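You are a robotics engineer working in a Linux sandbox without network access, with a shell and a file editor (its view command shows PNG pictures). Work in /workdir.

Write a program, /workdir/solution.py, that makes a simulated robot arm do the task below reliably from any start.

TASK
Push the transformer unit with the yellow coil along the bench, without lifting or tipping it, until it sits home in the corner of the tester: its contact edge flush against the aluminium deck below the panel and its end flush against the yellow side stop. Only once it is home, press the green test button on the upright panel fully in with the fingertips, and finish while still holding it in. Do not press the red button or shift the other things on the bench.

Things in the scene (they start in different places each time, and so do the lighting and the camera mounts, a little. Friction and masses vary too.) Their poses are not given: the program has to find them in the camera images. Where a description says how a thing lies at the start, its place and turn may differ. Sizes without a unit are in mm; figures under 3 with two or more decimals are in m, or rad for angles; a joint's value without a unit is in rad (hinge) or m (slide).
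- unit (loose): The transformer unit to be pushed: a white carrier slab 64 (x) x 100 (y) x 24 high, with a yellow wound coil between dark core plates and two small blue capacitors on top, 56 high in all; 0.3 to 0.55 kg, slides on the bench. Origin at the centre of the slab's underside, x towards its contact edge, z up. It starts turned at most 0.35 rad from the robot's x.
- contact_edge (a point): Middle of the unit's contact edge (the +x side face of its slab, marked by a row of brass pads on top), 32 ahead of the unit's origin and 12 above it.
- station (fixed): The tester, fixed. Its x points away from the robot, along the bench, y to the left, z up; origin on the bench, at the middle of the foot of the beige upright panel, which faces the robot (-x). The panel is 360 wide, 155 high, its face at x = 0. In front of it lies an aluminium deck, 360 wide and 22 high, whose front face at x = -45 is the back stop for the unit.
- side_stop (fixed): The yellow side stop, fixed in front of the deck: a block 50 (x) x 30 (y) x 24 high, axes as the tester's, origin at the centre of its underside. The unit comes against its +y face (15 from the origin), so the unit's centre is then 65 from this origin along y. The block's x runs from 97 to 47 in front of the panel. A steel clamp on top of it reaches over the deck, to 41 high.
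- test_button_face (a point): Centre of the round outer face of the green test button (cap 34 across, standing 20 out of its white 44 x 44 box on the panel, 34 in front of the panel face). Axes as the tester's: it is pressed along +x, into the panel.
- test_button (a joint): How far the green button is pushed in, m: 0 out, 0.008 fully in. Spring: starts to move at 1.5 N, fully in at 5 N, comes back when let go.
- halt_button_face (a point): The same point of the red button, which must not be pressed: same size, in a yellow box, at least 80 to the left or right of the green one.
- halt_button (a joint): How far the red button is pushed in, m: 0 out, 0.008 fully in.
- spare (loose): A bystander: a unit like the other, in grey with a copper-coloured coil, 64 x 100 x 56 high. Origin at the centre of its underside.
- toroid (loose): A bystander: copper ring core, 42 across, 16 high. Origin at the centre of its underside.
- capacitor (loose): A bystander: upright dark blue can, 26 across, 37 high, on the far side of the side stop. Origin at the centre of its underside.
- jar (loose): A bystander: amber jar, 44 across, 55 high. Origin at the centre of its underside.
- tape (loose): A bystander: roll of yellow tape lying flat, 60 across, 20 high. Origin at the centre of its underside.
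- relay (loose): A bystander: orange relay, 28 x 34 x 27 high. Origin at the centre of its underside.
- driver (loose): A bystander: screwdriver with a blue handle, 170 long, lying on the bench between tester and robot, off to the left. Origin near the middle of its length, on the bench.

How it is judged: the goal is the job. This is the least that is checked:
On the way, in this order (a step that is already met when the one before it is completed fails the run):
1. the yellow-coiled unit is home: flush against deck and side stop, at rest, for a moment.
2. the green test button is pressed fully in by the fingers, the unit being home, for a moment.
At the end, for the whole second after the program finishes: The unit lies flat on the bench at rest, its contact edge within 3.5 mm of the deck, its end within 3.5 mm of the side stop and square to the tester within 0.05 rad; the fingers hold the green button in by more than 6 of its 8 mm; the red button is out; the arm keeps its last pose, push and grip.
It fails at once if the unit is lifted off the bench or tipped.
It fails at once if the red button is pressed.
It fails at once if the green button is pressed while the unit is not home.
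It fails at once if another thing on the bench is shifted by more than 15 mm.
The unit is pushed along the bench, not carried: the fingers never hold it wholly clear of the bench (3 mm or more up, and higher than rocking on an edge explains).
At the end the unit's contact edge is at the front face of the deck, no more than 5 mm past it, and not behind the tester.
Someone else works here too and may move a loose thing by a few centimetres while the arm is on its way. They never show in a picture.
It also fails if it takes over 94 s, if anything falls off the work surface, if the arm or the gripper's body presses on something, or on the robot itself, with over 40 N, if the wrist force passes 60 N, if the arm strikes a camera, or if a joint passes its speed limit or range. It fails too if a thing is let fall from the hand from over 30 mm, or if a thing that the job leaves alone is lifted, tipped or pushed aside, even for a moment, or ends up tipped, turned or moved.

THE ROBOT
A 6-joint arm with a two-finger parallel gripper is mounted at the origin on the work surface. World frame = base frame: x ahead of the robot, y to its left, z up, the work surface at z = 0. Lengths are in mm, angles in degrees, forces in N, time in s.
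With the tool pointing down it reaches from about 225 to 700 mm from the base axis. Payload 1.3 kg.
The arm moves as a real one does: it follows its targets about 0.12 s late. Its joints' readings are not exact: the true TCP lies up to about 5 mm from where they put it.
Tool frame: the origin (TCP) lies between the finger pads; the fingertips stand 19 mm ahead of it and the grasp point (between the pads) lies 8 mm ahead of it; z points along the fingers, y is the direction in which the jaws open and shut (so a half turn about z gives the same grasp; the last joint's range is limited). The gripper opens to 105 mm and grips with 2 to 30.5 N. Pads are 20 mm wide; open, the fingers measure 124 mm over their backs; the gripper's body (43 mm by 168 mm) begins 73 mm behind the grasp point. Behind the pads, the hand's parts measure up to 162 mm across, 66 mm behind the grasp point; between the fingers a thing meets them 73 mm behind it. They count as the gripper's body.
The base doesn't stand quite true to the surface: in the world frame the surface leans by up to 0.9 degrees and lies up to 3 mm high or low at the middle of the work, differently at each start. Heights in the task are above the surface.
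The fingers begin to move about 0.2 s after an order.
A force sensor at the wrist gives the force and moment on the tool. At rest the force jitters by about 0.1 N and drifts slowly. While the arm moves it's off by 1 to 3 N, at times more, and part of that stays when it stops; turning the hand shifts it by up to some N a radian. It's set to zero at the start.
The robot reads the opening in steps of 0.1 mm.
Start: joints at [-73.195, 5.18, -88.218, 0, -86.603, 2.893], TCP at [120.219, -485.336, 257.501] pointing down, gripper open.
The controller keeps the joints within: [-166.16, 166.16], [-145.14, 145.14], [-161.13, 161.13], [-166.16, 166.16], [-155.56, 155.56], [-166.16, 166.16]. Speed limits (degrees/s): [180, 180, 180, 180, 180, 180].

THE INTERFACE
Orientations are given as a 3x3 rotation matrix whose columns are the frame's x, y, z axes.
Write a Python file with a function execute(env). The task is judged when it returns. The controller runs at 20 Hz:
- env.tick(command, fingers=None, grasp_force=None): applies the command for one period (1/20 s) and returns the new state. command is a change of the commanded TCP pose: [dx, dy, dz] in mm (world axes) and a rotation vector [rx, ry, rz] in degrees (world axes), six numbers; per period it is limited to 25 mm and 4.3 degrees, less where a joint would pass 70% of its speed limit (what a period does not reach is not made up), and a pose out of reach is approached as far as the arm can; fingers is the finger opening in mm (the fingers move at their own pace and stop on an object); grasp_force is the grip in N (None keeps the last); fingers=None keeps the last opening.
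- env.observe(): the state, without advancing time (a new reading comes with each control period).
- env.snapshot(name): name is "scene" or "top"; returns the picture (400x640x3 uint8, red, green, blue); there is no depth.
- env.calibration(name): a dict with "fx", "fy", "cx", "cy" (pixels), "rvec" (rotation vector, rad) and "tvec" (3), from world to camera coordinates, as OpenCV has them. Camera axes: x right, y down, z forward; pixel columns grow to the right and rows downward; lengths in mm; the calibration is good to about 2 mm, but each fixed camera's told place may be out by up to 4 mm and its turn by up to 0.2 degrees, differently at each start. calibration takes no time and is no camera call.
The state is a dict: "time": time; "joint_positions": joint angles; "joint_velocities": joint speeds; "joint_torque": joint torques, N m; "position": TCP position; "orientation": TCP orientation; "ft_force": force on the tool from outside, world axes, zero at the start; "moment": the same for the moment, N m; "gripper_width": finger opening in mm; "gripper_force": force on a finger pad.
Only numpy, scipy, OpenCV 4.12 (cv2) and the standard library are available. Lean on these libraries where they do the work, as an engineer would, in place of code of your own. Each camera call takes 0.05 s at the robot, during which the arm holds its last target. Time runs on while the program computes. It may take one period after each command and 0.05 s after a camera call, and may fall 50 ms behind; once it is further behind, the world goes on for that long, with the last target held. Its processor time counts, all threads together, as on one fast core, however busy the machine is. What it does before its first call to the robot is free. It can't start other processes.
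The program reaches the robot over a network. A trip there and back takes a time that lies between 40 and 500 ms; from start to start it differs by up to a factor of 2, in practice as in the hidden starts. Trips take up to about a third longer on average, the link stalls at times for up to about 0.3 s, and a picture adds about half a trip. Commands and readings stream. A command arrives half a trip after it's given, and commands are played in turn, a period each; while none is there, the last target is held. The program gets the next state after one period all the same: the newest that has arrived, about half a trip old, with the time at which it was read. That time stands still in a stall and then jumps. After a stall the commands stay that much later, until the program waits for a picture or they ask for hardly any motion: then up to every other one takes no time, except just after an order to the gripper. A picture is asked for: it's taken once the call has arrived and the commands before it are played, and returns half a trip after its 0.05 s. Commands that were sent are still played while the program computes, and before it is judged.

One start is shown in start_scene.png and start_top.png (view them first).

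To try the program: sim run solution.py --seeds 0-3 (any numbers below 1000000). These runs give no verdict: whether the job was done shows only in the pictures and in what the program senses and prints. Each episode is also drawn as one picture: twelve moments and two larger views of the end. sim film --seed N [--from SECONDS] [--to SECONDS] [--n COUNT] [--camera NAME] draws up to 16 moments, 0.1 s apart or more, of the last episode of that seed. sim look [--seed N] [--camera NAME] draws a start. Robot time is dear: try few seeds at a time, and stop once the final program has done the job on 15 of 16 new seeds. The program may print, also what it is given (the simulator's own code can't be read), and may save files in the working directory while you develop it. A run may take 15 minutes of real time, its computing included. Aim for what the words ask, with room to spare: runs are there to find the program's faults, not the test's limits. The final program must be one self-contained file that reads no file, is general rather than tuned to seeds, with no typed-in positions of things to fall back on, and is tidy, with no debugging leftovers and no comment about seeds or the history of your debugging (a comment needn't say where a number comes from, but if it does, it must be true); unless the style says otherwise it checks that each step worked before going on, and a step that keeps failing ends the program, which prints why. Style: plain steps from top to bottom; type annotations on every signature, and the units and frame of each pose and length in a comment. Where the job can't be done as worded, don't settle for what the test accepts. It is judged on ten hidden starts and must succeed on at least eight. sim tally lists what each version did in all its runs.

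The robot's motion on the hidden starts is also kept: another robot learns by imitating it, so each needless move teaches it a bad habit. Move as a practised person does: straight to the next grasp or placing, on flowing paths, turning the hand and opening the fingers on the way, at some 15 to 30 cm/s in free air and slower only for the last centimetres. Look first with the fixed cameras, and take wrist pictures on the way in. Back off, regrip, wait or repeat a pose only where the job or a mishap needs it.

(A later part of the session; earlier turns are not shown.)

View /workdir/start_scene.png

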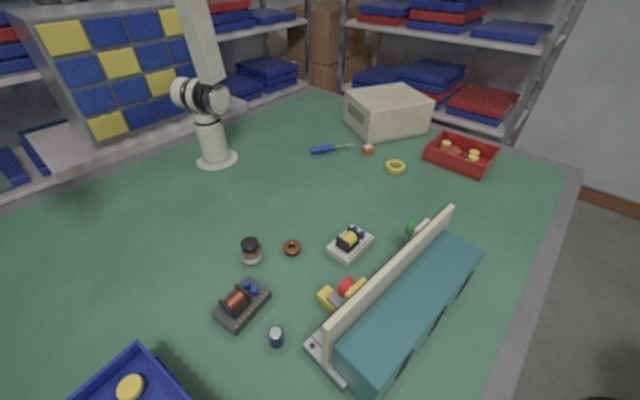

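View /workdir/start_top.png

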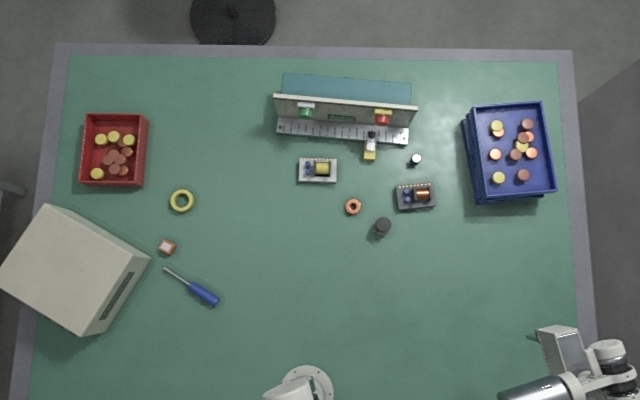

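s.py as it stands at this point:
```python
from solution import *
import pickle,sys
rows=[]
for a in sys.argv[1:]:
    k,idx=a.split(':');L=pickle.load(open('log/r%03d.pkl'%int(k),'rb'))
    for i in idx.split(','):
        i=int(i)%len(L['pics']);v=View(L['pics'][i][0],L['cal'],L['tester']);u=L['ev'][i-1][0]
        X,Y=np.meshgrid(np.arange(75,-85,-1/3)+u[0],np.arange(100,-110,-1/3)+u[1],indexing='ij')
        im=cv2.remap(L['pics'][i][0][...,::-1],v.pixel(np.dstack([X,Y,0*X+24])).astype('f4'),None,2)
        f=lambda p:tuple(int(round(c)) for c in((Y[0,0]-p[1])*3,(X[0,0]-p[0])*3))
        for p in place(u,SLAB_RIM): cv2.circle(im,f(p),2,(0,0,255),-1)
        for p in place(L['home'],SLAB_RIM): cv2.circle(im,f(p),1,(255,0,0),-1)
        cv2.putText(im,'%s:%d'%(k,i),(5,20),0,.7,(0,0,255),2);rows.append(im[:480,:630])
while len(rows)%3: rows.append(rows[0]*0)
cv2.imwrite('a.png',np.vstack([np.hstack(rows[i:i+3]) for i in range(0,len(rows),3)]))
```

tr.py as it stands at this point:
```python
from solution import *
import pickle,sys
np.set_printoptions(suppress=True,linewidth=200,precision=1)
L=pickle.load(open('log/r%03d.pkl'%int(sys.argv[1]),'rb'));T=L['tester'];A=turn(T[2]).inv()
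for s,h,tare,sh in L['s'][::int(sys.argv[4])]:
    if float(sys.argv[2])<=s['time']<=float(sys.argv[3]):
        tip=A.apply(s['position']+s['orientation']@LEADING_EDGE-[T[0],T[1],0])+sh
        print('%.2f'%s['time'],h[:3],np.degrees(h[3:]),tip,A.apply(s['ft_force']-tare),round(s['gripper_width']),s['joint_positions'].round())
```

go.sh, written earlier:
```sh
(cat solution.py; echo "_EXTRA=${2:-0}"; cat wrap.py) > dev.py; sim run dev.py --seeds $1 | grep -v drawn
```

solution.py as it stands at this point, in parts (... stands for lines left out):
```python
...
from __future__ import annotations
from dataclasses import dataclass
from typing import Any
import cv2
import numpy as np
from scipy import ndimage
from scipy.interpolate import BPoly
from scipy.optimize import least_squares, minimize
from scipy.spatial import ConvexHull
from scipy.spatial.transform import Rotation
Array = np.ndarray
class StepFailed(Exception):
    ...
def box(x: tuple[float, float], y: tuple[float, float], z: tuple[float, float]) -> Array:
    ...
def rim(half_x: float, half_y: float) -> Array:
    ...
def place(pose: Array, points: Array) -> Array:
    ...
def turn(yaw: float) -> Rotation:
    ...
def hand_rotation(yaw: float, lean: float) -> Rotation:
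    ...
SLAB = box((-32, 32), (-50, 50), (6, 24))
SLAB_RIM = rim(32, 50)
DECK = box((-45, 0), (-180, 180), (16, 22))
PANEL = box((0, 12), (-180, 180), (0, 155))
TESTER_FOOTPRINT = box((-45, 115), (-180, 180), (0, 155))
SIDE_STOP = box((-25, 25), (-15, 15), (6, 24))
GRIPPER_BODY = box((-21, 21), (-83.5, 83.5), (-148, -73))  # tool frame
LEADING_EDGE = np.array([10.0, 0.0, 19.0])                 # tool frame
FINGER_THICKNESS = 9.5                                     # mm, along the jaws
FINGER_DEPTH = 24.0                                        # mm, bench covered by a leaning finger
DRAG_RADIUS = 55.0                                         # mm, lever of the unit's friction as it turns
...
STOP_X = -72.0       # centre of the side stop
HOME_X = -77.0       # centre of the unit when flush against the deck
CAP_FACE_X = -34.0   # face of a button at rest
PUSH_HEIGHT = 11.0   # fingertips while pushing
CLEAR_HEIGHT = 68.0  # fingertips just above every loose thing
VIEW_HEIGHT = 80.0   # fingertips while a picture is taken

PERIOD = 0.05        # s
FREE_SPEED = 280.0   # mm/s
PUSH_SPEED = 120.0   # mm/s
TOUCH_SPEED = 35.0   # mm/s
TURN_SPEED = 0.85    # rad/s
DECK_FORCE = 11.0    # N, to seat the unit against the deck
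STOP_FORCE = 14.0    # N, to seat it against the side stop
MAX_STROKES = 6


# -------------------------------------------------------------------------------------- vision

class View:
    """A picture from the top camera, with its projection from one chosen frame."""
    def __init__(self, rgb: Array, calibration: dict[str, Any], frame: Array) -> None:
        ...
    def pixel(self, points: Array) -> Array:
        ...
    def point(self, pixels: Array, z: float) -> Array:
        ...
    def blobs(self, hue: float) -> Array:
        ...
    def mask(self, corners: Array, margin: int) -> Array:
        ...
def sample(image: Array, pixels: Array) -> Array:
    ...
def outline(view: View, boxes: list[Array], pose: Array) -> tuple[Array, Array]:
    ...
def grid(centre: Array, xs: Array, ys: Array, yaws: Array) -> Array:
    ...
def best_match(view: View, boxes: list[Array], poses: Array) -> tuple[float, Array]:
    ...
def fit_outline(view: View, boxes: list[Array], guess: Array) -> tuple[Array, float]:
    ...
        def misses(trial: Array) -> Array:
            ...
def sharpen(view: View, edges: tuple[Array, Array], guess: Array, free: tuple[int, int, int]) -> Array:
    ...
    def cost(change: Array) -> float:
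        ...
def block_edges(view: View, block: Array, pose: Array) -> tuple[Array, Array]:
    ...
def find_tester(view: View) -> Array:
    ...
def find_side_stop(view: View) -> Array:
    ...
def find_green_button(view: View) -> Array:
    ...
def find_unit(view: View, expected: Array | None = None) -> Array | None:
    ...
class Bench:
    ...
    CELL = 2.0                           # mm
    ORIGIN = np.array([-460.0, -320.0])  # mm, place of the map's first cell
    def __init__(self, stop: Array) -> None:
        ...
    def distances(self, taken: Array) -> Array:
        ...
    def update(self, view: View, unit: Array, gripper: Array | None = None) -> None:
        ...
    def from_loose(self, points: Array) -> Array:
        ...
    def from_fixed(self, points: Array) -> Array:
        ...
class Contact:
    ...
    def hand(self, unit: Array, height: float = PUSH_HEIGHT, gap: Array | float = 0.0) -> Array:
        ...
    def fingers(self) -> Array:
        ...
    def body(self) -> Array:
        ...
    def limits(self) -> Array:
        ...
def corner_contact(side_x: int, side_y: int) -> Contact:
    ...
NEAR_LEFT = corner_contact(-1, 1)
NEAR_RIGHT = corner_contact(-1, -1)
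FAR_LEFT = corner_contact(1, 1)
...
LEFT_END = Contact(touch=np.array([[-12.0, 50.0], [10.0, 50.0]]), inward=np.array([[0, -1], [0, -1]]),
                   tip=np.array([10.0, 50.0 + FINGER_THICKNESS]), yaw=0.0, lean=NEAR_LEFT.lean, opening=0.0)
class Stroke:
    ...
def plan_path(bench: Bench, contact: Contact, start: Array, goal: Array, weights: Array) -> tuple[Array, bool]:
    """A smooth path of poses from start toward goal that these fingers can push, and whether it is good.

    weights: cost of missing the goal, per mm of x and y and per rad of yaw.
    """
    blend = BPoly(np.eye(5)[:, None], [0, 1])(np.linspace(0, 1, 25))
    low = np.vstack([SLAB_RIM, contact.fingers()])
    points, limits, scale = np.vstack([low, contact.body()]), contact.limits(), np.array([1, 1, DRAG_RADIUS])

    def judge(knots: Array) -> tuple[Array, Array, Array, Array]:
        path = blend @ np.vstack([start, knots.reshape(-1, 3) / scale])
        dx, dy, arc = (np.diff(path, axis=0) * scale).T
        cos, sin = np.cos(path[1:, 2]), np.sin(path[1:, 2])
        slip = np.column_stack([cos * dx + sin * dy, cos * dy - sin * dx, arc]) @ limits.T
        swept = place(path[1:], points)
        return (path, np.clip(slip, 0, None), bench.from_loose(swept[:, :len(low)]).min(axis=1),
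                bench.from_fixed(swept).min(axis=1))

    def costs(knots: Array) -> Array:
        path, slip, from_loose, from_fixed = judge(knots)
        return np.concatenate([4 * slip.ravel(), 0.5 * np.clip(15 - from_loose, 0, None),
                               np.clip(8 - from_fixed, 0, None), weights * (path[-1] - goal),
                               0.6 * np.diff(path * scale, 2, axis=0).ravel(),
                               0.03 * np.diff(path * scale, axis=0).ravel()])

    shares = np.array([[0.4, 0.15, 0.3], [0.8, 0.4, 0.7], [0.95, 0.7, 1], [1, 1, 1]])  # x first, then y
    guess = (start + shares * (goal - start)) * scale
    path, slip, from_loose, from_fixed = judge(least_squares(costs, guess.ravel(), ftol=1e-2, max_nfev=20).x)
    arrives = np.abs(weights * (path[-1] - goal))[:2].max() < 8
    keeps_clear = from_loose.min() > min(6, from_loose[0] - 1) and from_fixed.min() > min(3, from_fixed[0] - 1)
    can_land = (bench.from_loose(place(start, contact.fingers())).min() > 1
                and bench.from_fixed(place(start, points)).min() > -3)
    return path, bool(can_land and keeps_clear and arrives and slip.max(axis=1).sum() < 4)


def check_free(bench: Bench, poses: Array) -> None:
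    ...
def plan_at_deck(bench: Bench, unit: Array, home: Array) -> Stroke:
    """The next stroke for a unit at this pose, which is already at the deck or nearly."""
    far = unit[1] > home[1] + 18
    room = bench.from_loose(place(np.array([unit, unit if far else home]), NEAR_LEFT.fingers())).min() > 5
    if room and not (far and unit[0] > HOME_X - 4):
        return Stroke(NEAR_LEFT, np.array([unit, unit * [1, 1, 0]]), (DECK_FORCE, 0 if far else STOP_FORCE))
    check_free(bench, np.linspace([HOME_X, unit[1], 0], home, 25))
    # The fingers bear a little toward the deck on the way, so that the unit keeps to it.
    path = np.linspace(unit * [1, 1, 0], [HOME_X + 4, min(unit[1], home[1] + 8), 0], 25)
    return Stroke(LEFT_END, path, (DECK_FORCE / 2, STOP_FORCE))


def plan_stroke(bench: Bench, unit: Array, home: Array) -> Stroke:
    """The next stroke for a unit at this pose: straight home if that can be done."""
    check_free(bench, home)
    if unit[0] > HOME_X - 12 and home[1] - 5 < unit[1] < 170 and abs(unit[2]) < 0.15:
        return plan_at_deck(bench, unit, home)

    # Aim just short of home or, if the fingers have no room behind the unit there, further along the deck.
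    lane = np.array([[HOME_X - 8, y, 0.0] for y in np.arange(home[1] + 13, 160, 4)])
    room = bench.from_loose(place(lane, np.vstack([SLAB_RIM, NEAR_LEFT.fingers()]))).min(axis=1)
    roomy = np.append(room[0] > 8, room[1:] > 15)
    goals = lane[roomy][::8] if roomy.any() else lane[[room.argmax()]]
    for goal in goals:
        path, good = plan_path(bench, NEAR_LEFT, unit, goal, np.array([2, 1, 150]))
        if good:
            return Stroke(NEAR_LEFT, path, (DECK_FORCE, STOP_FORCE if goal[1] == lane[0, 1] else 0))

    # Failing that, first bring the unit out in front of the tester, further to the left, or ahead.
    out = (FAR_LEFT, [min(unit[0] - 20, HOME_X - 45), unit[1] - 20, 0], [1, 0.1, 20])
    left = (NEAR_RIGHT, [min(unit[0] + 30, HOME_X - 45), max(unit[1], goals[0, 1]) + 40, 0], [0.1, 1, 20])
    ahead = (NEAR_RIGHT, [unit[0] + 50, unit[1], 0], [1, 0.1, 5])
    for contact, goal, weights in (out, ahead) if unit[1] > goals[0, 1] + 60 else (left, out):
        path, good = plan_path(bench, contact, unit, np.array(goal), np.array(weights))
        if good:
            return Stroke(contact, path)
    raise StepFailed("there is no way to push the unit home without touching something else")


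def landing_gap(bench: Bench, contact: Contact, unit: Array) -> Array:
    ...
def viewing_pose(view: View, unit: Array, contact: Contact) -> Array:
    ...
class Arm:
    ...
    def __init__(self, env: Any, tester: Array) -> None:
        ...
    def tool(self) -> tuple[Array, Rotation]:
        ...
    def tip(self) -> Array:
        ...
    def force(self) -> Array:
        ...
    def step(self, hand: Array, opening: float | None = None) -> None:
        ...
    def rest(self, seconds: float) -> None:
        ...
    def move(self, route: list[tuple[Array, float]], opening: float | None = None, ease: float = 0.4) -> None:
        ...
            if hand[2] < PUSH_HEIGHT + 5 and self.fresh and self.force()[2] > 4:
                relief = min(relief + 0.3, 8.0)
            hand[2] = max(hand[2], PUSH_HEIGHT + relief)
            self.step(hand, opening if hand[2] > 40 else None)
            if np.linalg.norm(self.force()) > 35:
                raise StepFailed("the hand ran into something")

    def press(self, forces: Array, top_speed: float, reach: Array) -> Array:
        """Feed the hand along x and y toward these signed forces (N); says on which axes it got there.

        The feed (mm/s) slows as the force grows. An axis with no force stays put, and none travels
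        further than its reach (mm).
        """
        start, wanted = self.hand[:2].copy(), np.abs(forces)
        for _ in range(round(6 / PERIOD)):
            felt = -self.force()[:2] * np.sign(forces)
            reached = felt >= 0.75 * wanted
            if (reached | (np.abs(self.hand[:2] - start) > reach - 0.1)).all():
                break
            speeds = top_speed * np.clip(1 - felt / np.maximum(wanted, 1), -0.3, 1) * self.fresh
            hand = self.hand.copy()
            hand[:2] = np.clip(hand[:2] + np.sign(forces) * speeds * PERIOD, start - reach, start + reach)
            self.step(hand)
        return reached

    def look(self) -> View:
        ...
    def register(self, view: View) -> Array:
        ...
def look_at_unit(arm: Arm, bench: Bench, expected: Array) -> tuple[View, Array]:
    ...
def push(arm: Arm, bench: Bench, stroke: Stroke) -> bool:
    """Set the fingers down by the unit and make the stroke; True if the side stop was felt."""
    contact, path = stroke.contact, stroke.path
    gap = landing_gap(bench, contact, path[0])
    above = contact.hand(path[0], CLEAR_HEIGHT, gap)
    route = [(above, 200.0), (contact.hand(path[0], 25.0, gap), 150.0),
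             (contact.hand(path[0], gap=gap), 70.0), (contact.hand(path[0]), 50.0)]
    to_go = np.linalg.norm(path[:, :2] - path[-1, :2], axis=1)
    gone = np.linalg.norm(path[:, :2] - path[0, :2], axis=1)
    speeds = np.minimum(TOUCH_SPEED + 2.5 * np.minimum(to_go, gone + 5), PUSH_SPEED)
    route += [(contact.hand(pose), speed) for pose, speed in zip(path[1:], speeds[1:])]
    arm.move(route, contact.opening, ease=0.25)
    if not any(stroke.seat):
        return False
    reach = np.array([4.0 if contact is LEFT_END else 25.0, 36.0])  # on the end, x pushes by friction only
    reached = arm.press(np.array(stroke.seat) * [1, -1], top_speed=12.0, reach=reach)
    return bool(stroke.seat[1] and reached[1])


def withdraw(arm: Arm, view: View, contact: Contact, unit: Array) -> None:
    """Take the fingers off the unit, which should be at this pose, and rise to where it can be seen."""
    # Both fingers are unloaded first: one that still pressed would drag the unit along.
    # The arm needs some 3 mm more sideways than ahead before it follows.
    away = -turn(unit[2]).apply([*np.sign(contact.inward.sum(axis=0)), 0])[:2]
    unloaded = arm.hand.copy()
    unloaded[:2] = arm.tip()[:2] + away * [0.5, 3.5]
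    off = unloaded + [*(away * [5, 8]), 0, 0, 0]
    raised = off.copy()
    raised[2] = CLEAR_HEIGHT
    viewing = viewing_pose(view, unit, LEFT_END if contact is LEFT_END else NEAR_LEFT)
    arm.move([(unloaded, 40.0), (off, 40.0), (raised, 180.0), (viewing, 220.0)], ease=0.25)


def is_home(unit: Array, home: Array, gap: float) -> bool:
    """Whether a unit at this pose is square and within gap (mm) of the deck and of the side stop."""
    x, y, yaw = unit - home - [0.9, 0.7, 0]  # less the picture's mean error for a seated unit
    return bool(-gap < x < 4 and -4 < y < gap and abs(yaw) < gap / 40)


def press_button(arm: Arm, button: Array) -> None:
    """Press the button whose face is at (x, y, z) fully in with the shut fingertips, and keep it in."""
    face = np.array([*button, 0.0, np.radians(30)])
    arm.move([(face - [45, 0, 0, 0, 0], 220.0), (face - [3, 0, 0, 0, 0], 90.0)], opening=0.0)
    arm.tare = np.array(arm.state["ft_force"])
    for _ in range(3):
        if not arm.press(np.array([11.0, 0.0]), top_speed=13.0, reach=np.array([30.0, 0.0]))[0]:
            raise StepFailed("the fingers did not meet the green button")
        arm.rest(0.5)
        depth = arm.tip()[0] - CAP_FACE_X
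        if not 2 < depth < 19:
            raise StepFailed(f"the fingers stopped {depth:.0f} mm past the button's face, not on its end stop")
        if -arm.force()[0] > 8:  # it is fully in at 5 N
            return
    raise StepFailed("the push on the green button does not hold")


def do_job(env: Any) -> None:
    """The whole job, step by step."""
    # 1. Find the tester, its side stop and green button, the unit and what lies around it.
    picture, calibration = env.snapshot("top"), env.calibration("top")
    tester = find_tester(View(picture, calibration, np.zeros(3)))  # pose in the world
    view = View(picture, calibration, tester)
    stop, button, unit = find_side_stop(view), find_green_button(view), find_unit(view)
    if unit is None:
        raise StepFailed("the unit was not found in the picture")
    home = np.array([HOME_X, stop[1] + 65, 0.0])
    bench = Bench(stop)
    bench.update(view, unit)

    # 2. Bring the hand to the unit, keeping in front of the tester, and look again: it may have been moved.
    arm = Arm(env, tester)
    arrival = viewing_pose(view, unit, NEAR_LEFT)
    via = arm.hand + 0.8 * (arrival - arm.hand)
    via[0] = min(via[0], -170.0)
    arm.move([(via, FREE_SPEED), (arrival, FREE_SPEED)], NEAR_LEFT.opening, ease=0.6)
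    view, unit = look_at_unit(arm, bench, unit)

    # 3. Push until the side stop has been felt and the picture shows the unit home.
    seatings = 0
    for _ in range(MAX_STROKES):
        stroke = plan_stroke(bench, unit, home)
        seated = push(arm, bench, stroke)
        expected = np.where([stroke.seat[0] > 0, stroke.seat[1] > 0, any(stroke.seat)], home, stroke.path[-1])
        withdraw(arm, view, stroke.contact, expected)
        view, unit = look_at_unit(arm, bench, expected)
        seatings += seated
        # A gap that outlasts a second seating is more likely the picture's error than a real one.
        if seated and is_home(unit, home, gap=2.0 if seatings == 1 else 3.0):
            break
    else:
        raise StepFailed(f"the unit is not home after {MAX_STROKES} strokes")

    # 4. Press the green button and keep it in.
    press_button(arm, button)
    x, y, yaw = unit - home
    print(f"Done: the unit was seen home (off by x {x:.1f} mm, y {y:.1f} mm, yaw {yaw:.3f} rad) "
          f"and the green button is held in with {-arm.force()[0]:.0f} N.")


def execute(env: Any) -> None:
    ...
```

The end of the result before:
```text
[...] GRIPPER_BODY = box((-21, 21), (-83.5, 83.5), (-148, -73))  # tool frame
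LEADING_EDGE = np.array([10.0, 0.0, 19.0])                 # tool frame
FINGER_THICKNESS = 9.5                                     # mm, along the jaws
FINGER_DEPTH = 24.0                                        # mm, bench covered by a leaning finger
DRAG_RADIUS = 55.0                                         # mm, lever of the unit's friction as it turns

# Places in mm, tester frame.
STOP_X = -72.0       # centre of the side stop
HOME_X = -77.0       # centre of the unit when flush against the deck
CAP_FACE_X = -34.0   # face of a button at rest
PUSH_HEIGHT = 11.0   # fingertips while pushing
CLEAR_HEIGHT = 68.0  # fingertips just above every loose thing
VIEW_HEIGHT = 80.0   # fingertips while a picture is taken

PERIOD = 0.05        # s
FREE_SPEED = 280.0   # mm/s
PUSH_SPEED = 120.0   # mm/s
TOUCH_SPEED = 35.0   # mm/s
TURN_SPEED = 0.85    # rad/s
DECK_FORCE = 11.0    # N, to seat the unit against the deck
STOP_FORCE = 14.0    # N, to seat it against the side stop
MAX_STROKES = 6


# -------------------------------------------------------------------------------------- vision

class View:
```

```bash
cd /workdir; python3 - <<'E'
s=open('solution.py').read()
s=s.replace("    ahead = (NEAR_RIGHT, [unit[0] + 50, unit[1], 0], [1, 0.1, 5])\n","").replace("in (out, ahead) if","in (out, left) if").replace("in front of the tester, further to the left, or ahead.","in front of the tester, or further to the left.")
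open('solution.py','w').write(s)
E
sim run solution.py --seeds 100-107
```

```text
seed 100: ran (31.33 s, 0.16 s of it while the program computed)
  peaks (forces smoothed over 0.04 s; joint_speed as a share of its limit): {'wrist_N': 19.76, 'joint_speed': 0.28}
  printed:
    Stopped: the unit is not home after 6 strokes.
seed 101: ran (16.43 s, 0.17 s of it while the program computed)
  peaks (forces smoothed over 0.04 s; joint_speed as a share of its limit): {'wrist_N': 24.04, 'joint_speed': 0.54}
  printed:
    Done: the unit was seen home (off by x -0.2 mm, y 1.3 mm, yaw 0.015 rad) and the green button is held in with 16 N.
seed 102: ran (20.36 s, 0.2 s of it while the program computed)
  peaks (forces smoothed over 0.04 s; joint_speed as a share of its limit): {'wrist_N': 33.63, 'joint_speed': 0.57}; upsets: ['unit was moved 26 mm at 3.0 s']
  printed:
    Done: the unit was seen home (off by x 2.0 mm, y 3.5 mm, yaw -0.005 rad) and the green button is held in with 15 N.
seed 103: ran (22.13 s, 0.38 s of it while the program computed)
  peaks (forces smoothed over 0.04 s; joint_speed as a share of its limit): {'wrist_N': 27.92, 'joint_speed': 0.55}; upsets: ['unit was moved 18 mm at 2.3 s']
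  printed:
    Done: the unit was seen home (off by x 1.3 mm, y 2.7 mm, yaw 0.007 rad) and the green button is held in with 24 N.
seed 104: ran (16.61 s, 0.14 s of it while the program computed)
  peaks (forces smoothed over 0.04 s; joint_speed as a share of its limit): {'wrist_N': 24.41, 'joint_speed': 0.34}
  printed:
    Done: the unit was seen home (off by x 1.6 mm, y 1.0 mm, yaw 0.004 rad) and the green button is held in with 17 N.
seed 105: ran (16.82 s, 0.3 s of it while the program computed)
  peaks (forces smoothed over 0.04 s; joint_speed as a share of its limit): {'wrist_N': 25.92, 'joint_speed': 0.29}; upsets: ['unit was moved 29 mm at 3.2 s']
  printed:
    Done: the unit was seen home (off by x 0.9 mm, y 1.4 mm, yaw -0.029 rad) and the green button is held in with 22 N.
seed 106: ran (14.73 s, 0.31 s of it while the program computed)
  peaks (forces smoothed over 0.04 s; joint_speed as a share of its limit): {'wrist_N': 23.22, 'joint_speed': 0.54}
  printed:
    Done: the unit was seen home (off by x 0.9 mm, y -0.0 mm, yaw -0.002 rad) and the green button is held in with 17 N.
seed 107: ran (15.92 s, 0.23 s of it while the program computed)
  peaks (forces smoothed over 0.04 s; joint_speed as a share of its limit): {'wrist_N': 24.99, 'joint_speed': 0.32}
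  printed:
    Done: the unit was seen home (off by x 0.6 mm, y 0.9 mm, yaw -0.010 rad) and the green button is held in with 15 N.
seed 100 drawn, picture: /workdir/pics/film_66_100.png
seed 101 drawn, picture: /workdir/pics/film_66_101.png
seed 102 drawn, picture: /workdir/pics/film_66_102.png
seed 103 drawn, picture: /workdir/pics/film_66_103.png
seed 104 drawn, picture: /workdir/pics/film_66_104.png
seed 105 drawn, picture: /workdir/pics/film_66_105.png
seed 106 drawn, picture: /workdir/pics/film_66_106.png
seed 107 drawn, picture: /workdir/pics/film_66_107.png
8 run
```

```bash
cd /workdir; sh go.sh 100,102,103
```

View /workdir/pics/film_66_100.png

```text
seed 100: ran (31.63 s, 0.42 s of it while the program computed)
  peaks (forces smoothed over 0.04 s; joint_speed as a share of its limit): {'wrist_N': 20.07, 'joint_speed': 0.28}
  printed:
    look t4.1 unit [-167.79  208.7     0.19] -exp [ 0.   -0.46  0.01] share 0.93 shift [ 1.3  -0.85]
     push NL [-85.   -19.17   0.  ] True t9.5 F [-13.8   10.77   8.15] Fzmax 8.2 tip-contact [-0.77  3.   -0.44] z 11.0
    look t11.0 unit [-79.73 -30.38  -0.06] -exp [-2.73  1.79 -0.06] share 0.43 shift [ 3.48 -2.  ]
     push NL [-79.73 -30.38  -0.  ] True t13.2 F [-9.27 10.59  4.18] Fzmax 4.6 tip-contact [-0.41  1.91 -0.31] z 11.0
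    look t14.8 unit [-79.66 -30.2   -0.05] -exp [-2.66  1.98 -0.05] share 0.44 shift [ 3.46 -2.93]
     push NL [-79.66 -30.2   -0.  ] True t17.1 F [-9.9  10.53  4.51] Fzmax 4.5 tip-contact [0.05 0.96 0.09] z 11.0
    look t18.7 unit [-79.91 -30.32  -0.05] -exp [-2.91  1.86 -0.05] share 0.46 shift [ 2.78 -2.48]
     push NL [-79.91 -30.32  -0.  ] True t20.9 F [-9.75 10.99  4.39] Fzmax 4.5 tip-contact [-0.67  1.41 -0.  ] z 11.0
    look t22.5 unit [-79.95 -30.3   -0.05] -exp [-2.95  1.88 -0.05] share 0.46 shift [ 2.7 -2.7]
     push NL [-79.95 -30.3   -0.  ] True t24.8 F [-9.87 10.67  4.53] Fzmax 4.6 tip-contact [-0.58  1.2   0.07] z 11.0
    look t26.4 unit [-79.79 -30.36  -0.05] -exp [-2.79  1.81 -0.05] share 0.46 shift [ 3.19 -2.69]
     push NL [-79.79 -30.36  -0.  ] True t28.6 F [-9.22 10.55  4.33] Fzmax 4.3 tip-contact [-0.42  1.21  0.03] z 11.0
    look t30.2 unit [-79.91 -30.18  -0.05] -exp [-2.91  2.   -0.05] share 0.46 shift [ 2.55 -2.82]
    Stopped: the unit is not home after 6 strokes.
    end tip [-126.49   13.96   82.08] F [0. 0. 0.] q [   4.   13. -103.  -18.  -50.   53.]
    log 18
seed 102: ran (20.42 s, 0.23 s of it while the program computed)
  peaks (forces smoothed over 0.04 s; joint_speed as a share of its limit): {'wrist_N': 33.07, 'joint_speed': 0.57}; upsets: ['unit was moved 26 mm at 2.9 s']
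  printed:
    look t4.3 unit [-146.04  198.44    0.01] -exp [-24.33   6.64   0.01] share 0.78 shift [4.64 4.42]
     push NL [-85.   -30.11   0.  ] True t10.0 F [-22.59  10.59  20.12] Fzmax 20.1 tip-contact [ 0.54 -0.94  0.82] z 11.0
    look t11.6 unit [-74.6  -39.51  -0.01] -exp [ 2.4   3.61 -0.01] share 0.41 shift [6.73 3.53]
     push NL [-74.6  -39.51  -0.  ] True t13.7 F [-24.05  11.49  18.65] Fzmax 18.7 tip-contact [2.75 0.15 0.03] z 11.0
    look t15.4 unit [-74.86 -39.65  -0.  ] -exp [ 2.14  3.46 -0.  ] share 0.43 shift [7.01 3.79]
    Done: the unit was seen home (off by x 2.1 mm, y 3.5 mm, yaw -0.004 rad) and the green button is held in with 16 N.
    end tip [-23.84 -82.69 119.39] F [-15.6    4.64   9.58] q [  -4.    4. -110.    2.  -36.   -4.]
    log 16
seed 103: ran (22.28 s, 0.51 s of it while the program computed)
  peaks (forces smoothed over 0.04 s; joint_speed as a share of its limit): {'wrist_N': 27.03, 'joint_speed': 0.55}; upsets: ['unit was moved 18 mm at 2.3 s']
  printed:
    look t3.6 unit [-238.38 -143.49   -0.35] -exp [ -1.16 -17.86  -0.  ] share 1.00 shift [1.62 7.06]
     push NR [-208.45  -14.12   -0.  ] False t7.9 F [-0.65 -0.09  1.27] Fzmax 1.3 tip-contact [-133.5    44.17    1.41] z 11.0
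    look t10.8 unit [-208.54  -16.24    0.03] -exp [-0.09 -2.12  0.03] share 0.97 shift [2.43 8.32]
     push NL [-85.   -54.11   0.  ] True t15.5 F [-17.83  10.58  13.97] Fzmax 14.0 tip-contact [ 3.22 -1.54  0.53] z 11.0
    look t17.1 unit [-76.46 -64.51   0.02] -exp [0.54 2.61 0.02] share 0.50 shift [3.51 8.75]
    Done: the unit was seen home (off by x 0.5 mm, y 2.6 mm, yaw 0.023 rad) and the green button is held in with 24 N.
    end tip [-22.92 -57.38 119.54] F [-23.67   0.21  12.77] q [   7.   13. -101.   -3.  -37.    6.]
    log 17
3 run
```

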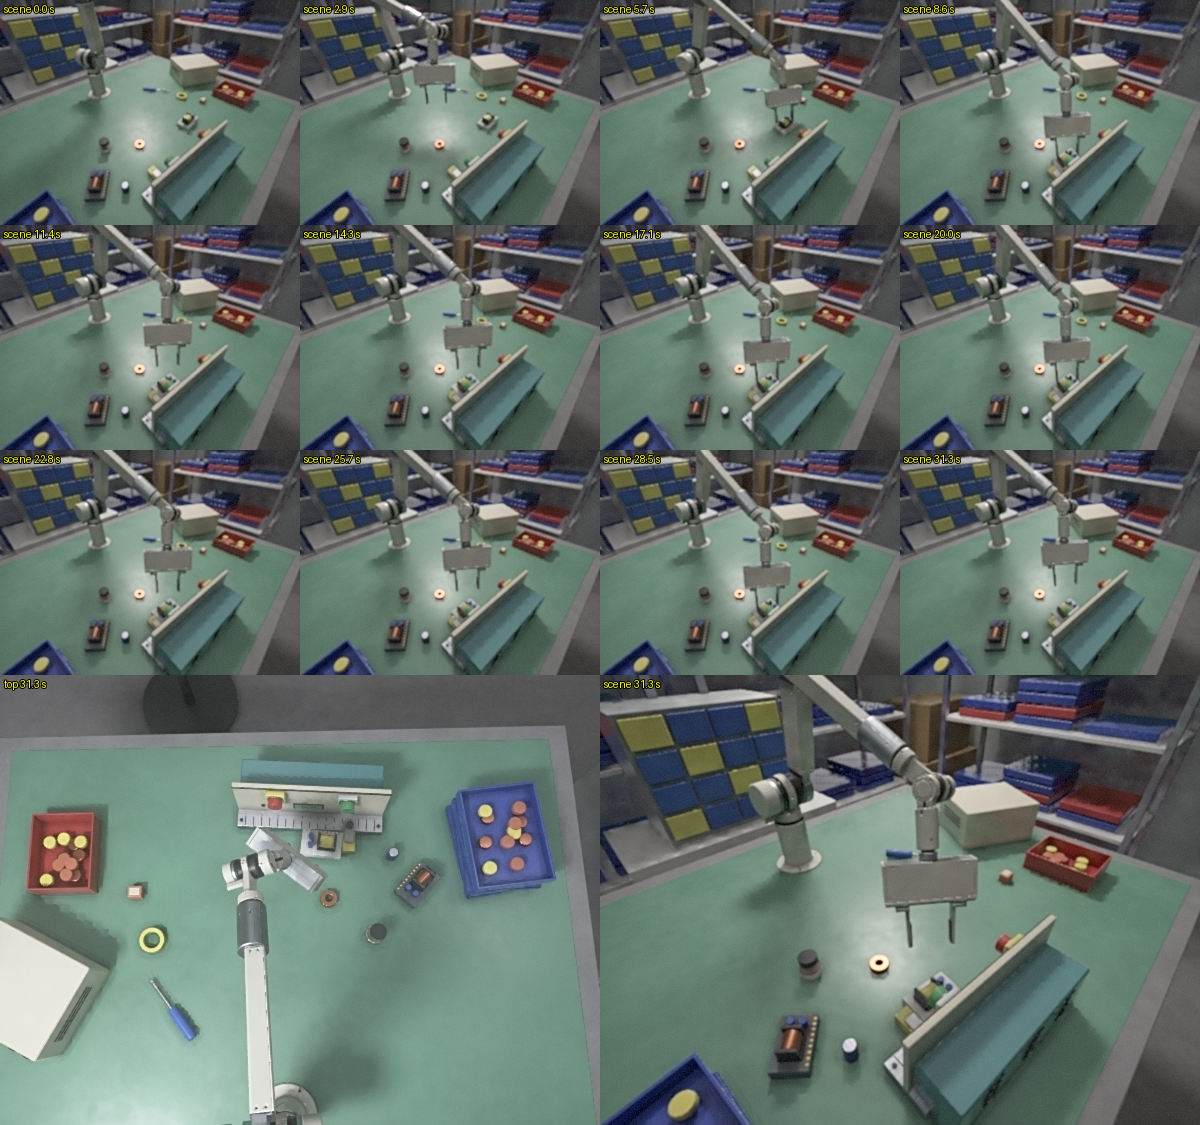

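```bash
cd /workdir; python3 s.py 18:2,4,7 16:2,3 17:3; python3 tr.py 18 7.8 10.4 2; python3 tr.py 18 12 13.9 2
```

View /workdir/a.png

```text
7.82 [-96.    0.8  11. ] [-35.  20.] [-96.3   2.1  12.4] [-0.6  0.5  2.2] 73 [   2.   24. -100.  -20.  -43.   54.]
7.92 [-94.9  -0.3  11. ] [-35.  20.] [-95.7   0.5  12.4] [-0.6  0.8  2.4] 73 [  2.  24. -99. -19. -43.  54.]
8.02 [-93.7  -1.5  11. ] [-35.  20.] [-95.6   0.3  12.4] [-0.9  1.1  2.3] 73 [  2.  24. -99. -19. -43.  54.]
8.11 [-92.6  -2.6  11. ] [-35.  20.] [-95.   -0.4  12.3] [-1.5  0.8  2.4] 73 [  2.  24. -99. -19. -43.  54.]
8.22 [-91.6  -3.7  11. ] [-35.  20.] [-93.8  -1.7  12.2] [-1.7  1.   2.9] 73 [  2.  24. -99. -19. -43.  54.]
8.32 [-90.6  -4.8  11. ] [-35.  20.] [-93.2  -2.7  11.8] [-2.8  1.4  3. ] 73 [  2.  24. -99. -19. -43.  53.]
8.43 [-89.8  -5.9  11. ] [-35.  20.] [-92.5  -3.9  11.4] [-3.6  1.6  2.2] 73 [  2.  24. -99. -19. -43.  53.]
8.53 [-89.  -7.  11.] [-35.  20.] [-91.8  -5.1  11.1] [-4.1  1.8  2.4] 73 [  2.  25. -99. -19. -43.  53.]
8.62 [-88.3  -8.   11. ] [-35.  20.] [-91.   -6.3  11. ] [-4.5  1.5  1.4] 73 [  2.  25. -98. -19. -43.  53.]
8.72 [-87.5  -9.1  11. ] [-35.  20.] [-90.3  -7.4  10.9] [-3.8  1.7  0.9] 73 [  1.  25. -98. -19. -43.  53.]
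8.82 [-86.7 -10.1  11. ] [-35.  20.] [-89.6  -8.3  10.8] [-6.   3.1  1.5] 73 [  1.  25. -98. -19. -43.  53.]
8.93 [-86.3 -11.   11. ] [-35.  20.] [-89.2  -8.6  10.7] [-8.8  4.9  3.7] 73 [  1.  25. -98. -19. -43.  52.]
9.02 [-86.1 -11.8  11. ] [-35.  20.] [-89.   -8.8  10.7] [-10.6   6.2   5.1] 73 [  1.  25. -98. -19. -43.  52.]
9.12 [-86.2 -12.4  11. ] [-35.  20.] [-88.8  -9.   10.6] [-13.5   7.9   6.6] 73 [  1.  25. -98. -19. -43.  52.]
9.22 [-86.5 -12.9  11. ] [-35.  20.] [-88.8  -9.1  10.6] [-14.    8.8   7.4] 73 [  1.  25. -98. -19. -43.  52.]
9.32 [-86.8 -13.3  11. ] [-35.  20.] [-88.8  -9.1  10.6] [-14.    9.7   7.4] 73 [  1.  25. -98. -19. -43.  52.]
9.43 [-87.1 -13.7  11. ] [-35.  20.] [-88.7  -9.2  10.6] [-13.9  10.4   8. ] 73 [  1.  25. -98. -19. -43.  52.]
9.53 [-87.3 -13.8  11.3] [-35.  20.] [-88.8  -9.2  10.5] [-13.8  11.1   8. ] 73 [  1.  25. -98. -19. -43.  52.]
9.62 [-87.5 -12.8  11.9] [-35.  20.] [-88.8  -9.2  10.6] [-13.9  11.6   8.3] 73 [  1.  25. -98. -19. -43.  52.]
9.71 [-88.2  -9.9  12.5] [-35.  20.] [-88.8  -9.2  10.6] [-13.8  11.4   8.3] 73 [  1.  25. -98. -19. -43.  52.]
9.82 [-89.4  -6.2  13.1] [-35.  20.] [-88.7  -9.2  10.6] [-13.7  11.4   8.3] 73 [  1.  25. -98. -19. -43.  52.]
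9.93 [-91.2  -2.6  13.7] [-35.  20.] [-88.8  -9.   10.6] [-10.1   5.8   4.8] 73 [  1.  25. -98. -19. -43.  52.]
10.03 [-93.1   0.5  14. ] [-35.  20.] [-88.9  -8.4  10.9] [-2.1  0.2 -1.4] 73 [  1.  25. -98. -19. -43.  53.]
10.11 [-94.1   2.1  22.1] [-35.  20.] [-88.9  -7.   12.6] [-0.6 -1.7 -0.2] 73 [  1.  25. -98. -19. -43.  53.]
10.22 [-94.3   2.3  38.8] [-35.  20.] [-90.7  -3.   15.3] [-0.7  0.1 -0.7] 73 [  2.  24. -98. -19. -43.  54.]
10.32 [-95.3   2.7  56.2] [-35.  20.] [-93.5  -0.7  21.3] [-1.3 -0.2 -1.8] 73 [  2.  23. -99. -19. -44.  54.]
12.03 [-93.6  -5.4  11. ] [-38.1  20. ] [-100.1    0.8   13.5] [ 0.   0.5 -0.6] 73 [   3.   23. -100.  -21.  -44.   58.]
12.12 [-91.1  -8.6  11. ] [-37.4  20. ] [-99.6  -2.4  10.2] [-0.5  0.2 -0.2] 73 [   3.   24. -100.  -21.  -44.   58.]
12.22 [-90.5 -10.2  11. ] [-35.8  20. ] [-95.   -6.4  11. ] [-0.5 -0.4 -0. ] 73 [  2.  24. -99. -20. -44.  57.]
12.32 [-90.7 -10.4  11. ] [-35.  20.] [-92.1  -8.7  11.4] [-3.1  3.2  1. ] 73 [  2.  25. -99. -20. -44.  56.]
12.43 [-90.3 -10.8  11. ] [-35.  20.] [-90.6  -9.3  11.1] [-3.4  4.   1.5] 73 [  1.  25. -99. -19. -43.  54.]
12.53 [-89.5 -11.7  11. ] [-35.  20.] [-89.7  -9.6  10.9] [-3.3  3.9  1.8] 73 [  1.  25. -99. -19. -43.  53.]
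12.62 [-88.7 -12.5  11. ] [-35.  20.] [-89.6  -9.7  10.9] [-4.   5.1  2.8] 73 [  1.  25. -99. -19. -43.  53.]
12.72 [-88.  -13.3  11. ] [-35.  20.] [-89.6  -9.9  10.8] [-4.4  6.1  3.6] 73 [  1.  25. -99. -19. -43.  52.]
12.82 [-87.3 -13.9  11. ] [-35.  20.] [-89.5 -10.   10.9] [-5.6  7.3  3.2] 73 [  1.  25. -99. -19. -43.  52.]
12.92 [-86.7 -14.5  11. ] [-35.  20.] [-89.4 -10.   10.9] [-6.8  8.3  2.5] 73 [  1.  25. -99. -19. -43.  52.]
13.02 [-86.3 -14.9  11. ] [-35.  20.] [-89.2 -10.1  10.8] [-8.8  9.2  4. ] 73 [  1.  25. -99. -19. -43.  52.]
13.12 [-86.1 -15.4  11. ] [-35.  20.] [-88.7 -10.2  10.7] [-9.6 10.   4.6] 73 [  1.  25. -98. -19. -43.  52.]
13.22 [-85.9 -15.7  11. ] [-35.  20.] [-88.4 -10.3  10.7] [-9.3 10.6  4.2] 73 [  1.  25. -98. -19. -43.  52.]
13.32 [-86.  -15.4  11.6] [-35.  20.] [-88.3 -10.3  10.6] [-10.6  11.2   5.1] 73 [  1.  25. -98. -19. -43.  52.]
13.43 [-86.7 -13.5  12.2] [-35.  20.] [-88.3 -10.3  10.6] [-10.6  11.4   5. ] 73 [  1.  25. -98. -19. -43.  52.]
13.53 [-87.9 -10.   12.8] [-35.  20.] [-88.3 -10.3  10.6] [-9.7 11.5  4.6] 73 [  1.  25. -98. -19. -43.  52.]
13.62 [-89.4  -6.3  13.4] [-35.  20.] [-88.5 -10.2  10.7] [-7.4  9.2  3.8] 73 [  1.  25. -98. -19. -43.  52.]
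13.72 [-91.3  -2.9  13.4] [-35.  20.] [-88.6  -9.8  10.8] [-3.8  3.6  0.9] 73 [  1.  25. -98. -19. -43.  52.]
13.82 [-93.1  -0.   13.9] [-35.  20.] [-88.3  -9.   11.7] [ 1.2 -0.3 -0.7] 73 [  1.  25. -98. -19. -43.  53.]
```

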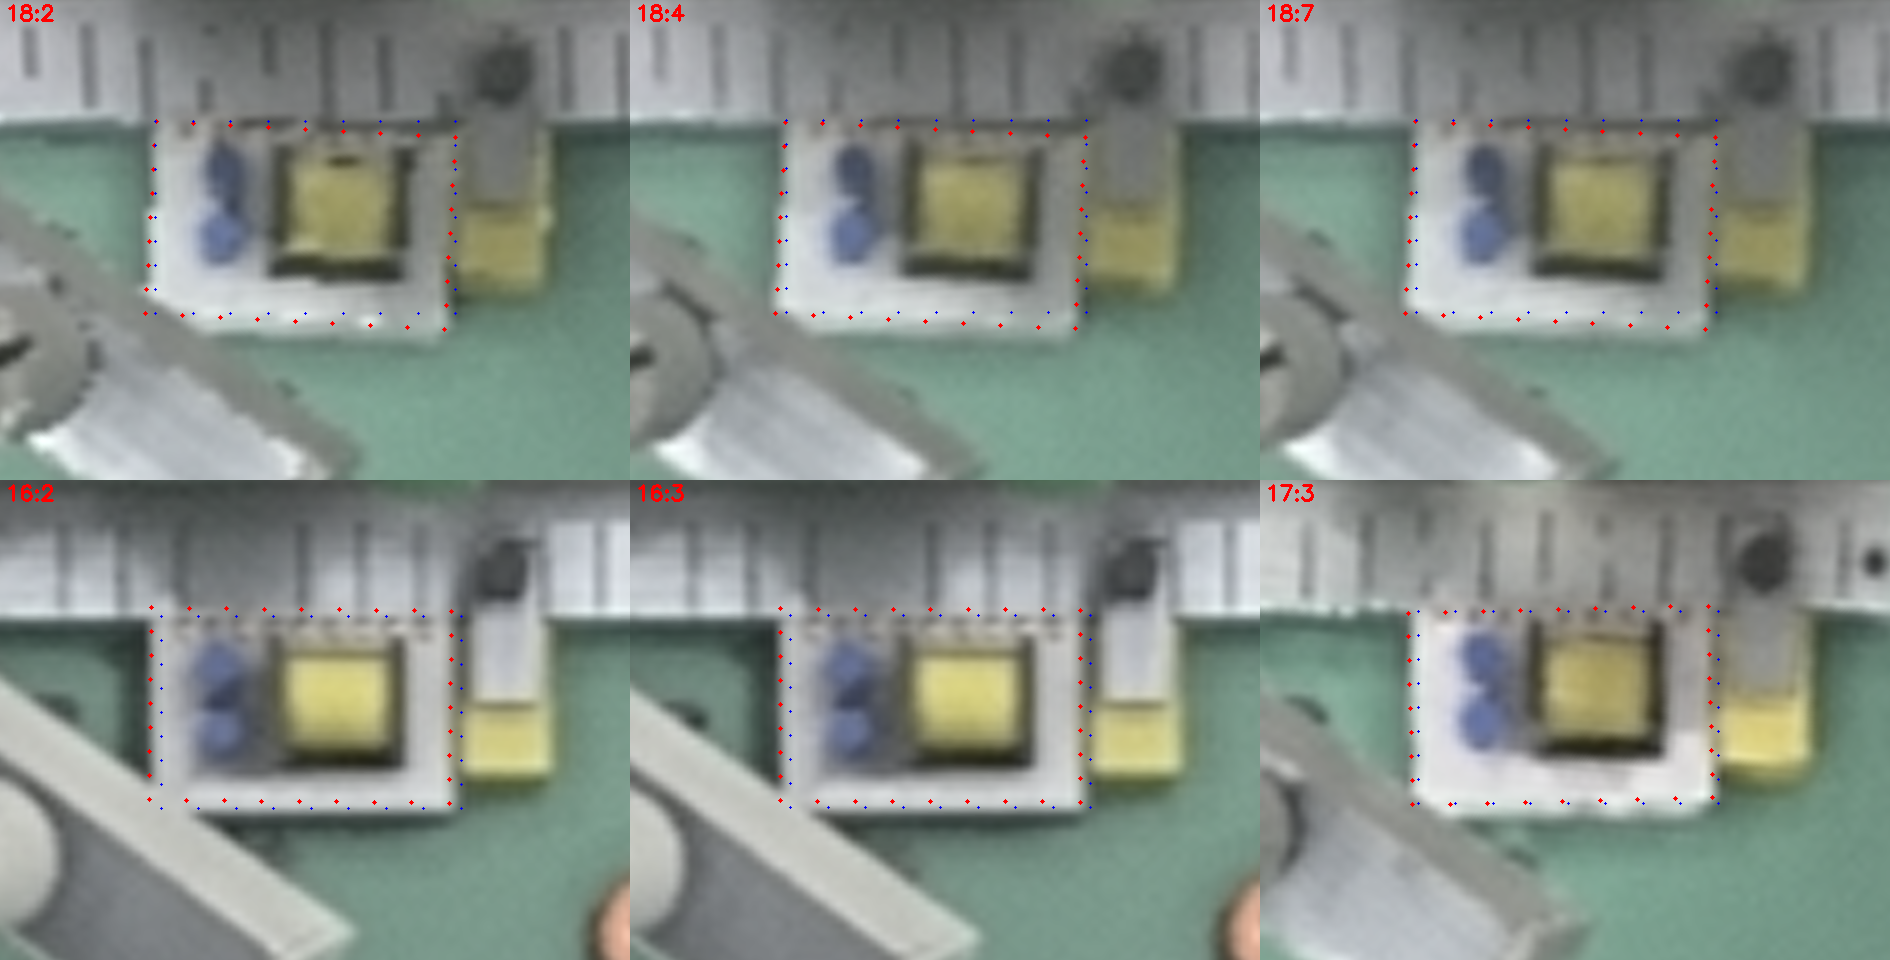

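```bash
cd /workdir; python3 - <<'E'
s=open('solution.py').read()
def rep(a,b,n=1):
    global s
    assert s.count(a)==n,a
    s=s.replace(a,b)
rep("""DECK_FORCE = 11.0    # N, to seat the unit against the deck
STOP_FORCE = 14.0    # N, to seat it against the side stop
""","""DECK_FORCE = 8.0     # N, to seat the unit against the deck
STOP_FORCE = 22.0    # N, to seat it against the side stop: well above the friction along the deck
ENTRY_YAW = 0.05     # rad; with its right corner leading, the unit squares on the deck without wedging
""")
rep("""        return Stroke(NEAR_LEFT, np.array([unit, unit * [1, 1, 0]]), (DECK_FORCE, 0 if far else STOP_FORCE))
""","""        # The left finger stays off the unit until the right one has squared it.
        path = np.array([[unit[0] - 2, unit[1] + 4, yaw] for yaw in (unit[2], ENTRY_YAW)])
        return Stroke(NEAR_LEFT, path, (DECK_FORCE, 0 if far else STOP_FORCE))
""")
rep("[[HOME_X - 8, y, 0.0] for y in np.arange(home[1] + 13, 160, 4)]","[[HOME_X - 7, y, ENTRY_YAW] for y in np.arange(home[1] + 13, 160, 4)]")
rep("np.clip(8 - from_fixed, 0, None)","np.clip(np.linspace(12, 4, len(from_fixed)) - from_fixed, 0, None)")
rep("from_fixed.min() > min(3, from_fixed[0] - 1)","from_fixed.min() > min(2, from_fixed[0] - 1)")
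i,j=s.index("    if not any(stroke.seat):"),s.index("def withdraw")
s=s[:i]+'''
    deck, stop = stroke.seat
    if deck and contact is not LEFT_END:
        arm.press(np.array([deck, 0]), speeds=(8, 0), reach=(22, 0))
    if not stop:
        return False
    return bool(arm.press(np.array([deck, -stop]), speeds=(8, 20), reach=(4, 40))[1])


'''+s[j:]
rep("def press(self, forces: Array, top_speed: float, reach: Array) -> Array:","def press(self, forces: Array, speeds: tuple[float, float], reach: tuple[float, float]) -> Array:")
rep("""The feed (mm/s) slows as the force grows. An axis with no force stays put, and none travels
        further than its reach (mm).""","""Each axis starts at its speed (mm/s), slows as the force grows, and keeps within its reach (mm).""")
rep("""(np.abs(self.hand[:2] - start) > reach - 0.1)).all()""","""(np.abs(self.hand[:2] - start) + 0.1 > reach)).all()""")
rep("speeds = top_speed * np.clip(1 - felt / np.maximum(wanted, 1), -0.3, 1) * self.fresh","feed = np.clip(1 - felt / np.maximum(wanted, 1), -0.3, 1) * speeds * self.fresh")
rep("np.sign(forces) * speeds * PERIOD","np.sign(forces) * feed * PERIOD")
rep("top_speed=13.0, reach=np.array([30.0, 0.0])","speeds=(12, 0), reach=(30, 0)")
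rep("""    x, y, yaw = unit - home - [0.9, 0.7, 0]  # less the picture's mean error for a seated unit
    return bool(-gap < x < 4 and -4 < y < gap and abs(yaw) < gap / 40)""","""    x, y, yaw = unit - home - [0.9, 0, 0]  # the picture shows a seated unit about 0.9 mm too far ahead
    return bool(-gap < x < 4 and -4 < y < gap and abs(yaw) < gap / 45)""")
rep("gap=2.0 if seatings == 1 else 3.0","gap=2.2 if seatings == 1 else 2.8")
rep("# A gap that outlasts a second seating is more likely the picture's error than a real one.","# A small gap that outlasts a second seating is put down to the picture's error.")
open('solution.py','w').write(s)
E
OMP_NUM_THREADS=1 OPENBLAS_NUM_THREADS=1 python3 t18.py | tail -12; sh go.sh 100,102,103,2
```

```text
14 [102.8  244.59  -0.22] home -37.0 ['FL', 'NL', 'END']  [FL finger-loose 187 finger-fixed 58 body 1]
14 [ 72.06 255.81   0.03] home -37.0 ['FL', 'NL', 'END']  [FL finger-loose 170 finger-fixed 71 body 7]
17 [-267.26  237.11    0.32] home -74.0 ['NL']  [NL finger-loose -1 finger-fixed 255 body 35]
20 [-249.26  225.16   -0.09] home -6.0 ['NL']  [NL finger-loose -1 finger-fixed 212 body 35]
30 [-36.03 247.4    0.79] home -15.0 []  FAIL there is no way to p
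33 [-197.36  245.57   -0.08] home -49.0 ['NL', 'END']  [NL finger-loose 2 finger-fixed 185 body 35]
35 [-171.98  241.3     0.07] home -75.0 ['NL', 'END']  [NL finger-loose 0 finger-fixed 169 body 35]
38 [ 32.65 249.95   0.18] home -20.0 ['FL', 'NL', 'END']  [FL finger-loose 188 finger-fixed 71 body 7]
38 [ 25.95 245.34   0.17] home -20.0 ['FL', 'NL', 'END']  [FL finger-loose 186 finger-fixed 66 body 1]
38 [ 24.84 250.45   0.1 ] home -20.0 ['FL', 'NL', 'END']  [FL finger-loose 185 finger-fixed 68 body 4]
38 [ 39.3  243.5    0.09] home -20.0 []  FAIL there is no way to p
Counter({'NL': 347, 'NL END': 114, 'FL NL END': 46, 'NR NL': 26, 'FL NL': 12, ' FAIL': 5, 'NR NL END': 1})
seed 100: ran (17.59 s, 0.26 s of it while the program computed)
  peaks (forces smoothed over 0.04 s; joint_speed as a share of its limit): {'wrist_N': 25.67, 'joint_speed': 0.57}
  printed:
    look t4.1 unit [-167.79  208.7     0.19] -exp [ 0.   -0.46  0.01] share 0.93 shift [ 1.3  -0.85]
     push NL [-84.   -19.17   0.05] True t10.2 F [-14.31  16.57   8.37] Fzmax 8.4 tip-contact [-0.26  1.01  0.03] z 11.0
    look t11.9 unit [-77.04 -31.29  -0.02] -exp [-0.04  0.89 -0.02] share 0.43 shift [ 3.68 -1.92]
    Done: the unit was seen home (off by x -0.0 mm, y 0.9 mm, yaw -0.023 rad) and the green button is held in with 14 N.
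    end tip [-20.09 -81.94 122.69] F [-14.35   0.49   6.33] q [-13.  20. -90.   7. -40. -13.]
    log 19
seed 102: ran (17.96 s, 0.23 s of it while the program computed)
  peaks (forces smoothed over 0.04 s; joint_speed as a share of its limit): {'wrist_N': 24.27, 'joint_speed': 0.57}; upsets: ['unit was moved 26 mm at 2.9 s']
  printed:
    look t4.3 unit [-146.04  198.44    0.01] -exp [-24.33   6.64   0.01] share 0.78 shift [4.64 4.42]
     push NL [-84.   -30.11   0.05] True t11.0 F [-9.05 17.88  4.85] Fzmax 15.2 tip-contact [-1.45 -2.27 -0.77] z 11.0
    look t12.7 unit [-75.91 -41.84   0.02] -exp [1.09 1.28 0.02] share 0.39 shift [7.59 3.25]
    Done: the unit was seen home (off by x 1.1 mm, y 1.3 mm, yaw 0.019 rad) and the green button is held in with 15 N.
    end tip [-23.26 -82.66 119.43] F [-15.2   4.5   8.5] q [  -4.    4. -110.    2.  -36.   -4.]
    log 20
seed 103: ran (24.07 s, 0.56 s of it while the program computed)
  peaks (forces smoothed over 0.04 s; joint_speed as a share of its limit): {'wrist_N': 20.57, 'joint_speed': 0.55}; upsets: ['unit was moved 18 mm at 2.3 s']
  printed:
    look t3.6 unit [-238.38 -143.49   -0.35] -exp [ -1.16 -17.86  -0.  ] share 1.00 shift [1.62 7.06]
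     push NR [-208.45  -14.12   -0.  ] False t7.9 F [-0.65 -0.09  1.27] Fzmax 1.3 tip-contact [-133.5    44.17    1.41] z 11.0
    look t10.8 unit [-208.54  -16.24    0.03] -exp [-0.09 -2.12  0.03] share 0.97 shift [2.43 8.32]
     push NL [-84.   -54.11   0.05] True t16.9 F [-8.99 16.91  4.25] Fzmax 12.0 tip-contact [ 1.4  -2.89 -0.49] z 11.0
    look t18.7 unit [-75.85 -66.64   0.01] -exp [1.15 0.47 0.01] share 0.48 shift [3.56 8.8 ]
    Done: the unit was seen home (off by x 1.2 mm, y 0.5 mm, yaw 0.009 rad) and the green button is held in with 14 N.
    end tip [-23.22 -57.4  119.67] F [-14.06   0.21   6.43] q [   7.   12. -101.   -3.  -37.    6.]
    log 22
seed 2: ran (21.83 s, 0.32 s of it while the program computed)
  peaks (forces smoothed over 0.04 s; joint_speed as a share of its limit): {'wrist_N': 22.79, 'joint_speed': 0.39}; upsets: ['unit was moved 19 mm at 3.1 s']
  printed:
    look t4.1 unit [-239.4   245.64    0.32] -exp [17.19 -7.67  0.  ] share 1.00 shift [6.45 3.12]
     push NL [-84.    22.06   0.05] False t9.6 F [-7.48 -0.06  3.74] Fzmax 3.7 tip-contact [-0.19 44.06 -0.22] z 11.0
    look t11.0 unit [-76.63  21.7   -0.02] -exp [ 0.37 -0.36 -0.02] share 0.61 shift [8.71 2.4 ]
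     push END [-73.   -14.94   0.  ] True t14.5 F [-10.31  16.79   7.93] Fzmax 7.9 tip-contact [5.93 1.25 0.23] z 11.0
    look t16.4 unit [-76.03 -23.54  -0.01] -exp [ 0.97 -0.59 -0.01] share 0.50 shift [7.48 0.86]
    Done: the unit was seen home (off by x 1.0 mm, y -0.6 mm, yaw -0.006 rad) and the green button is held in with 16 N.
    end tip [-23.22 -91.69 120.64] F [-15.77   1.62   7.96] q [-16.  13. -99.   9. -39. -17.]
    log 21
4 run
```

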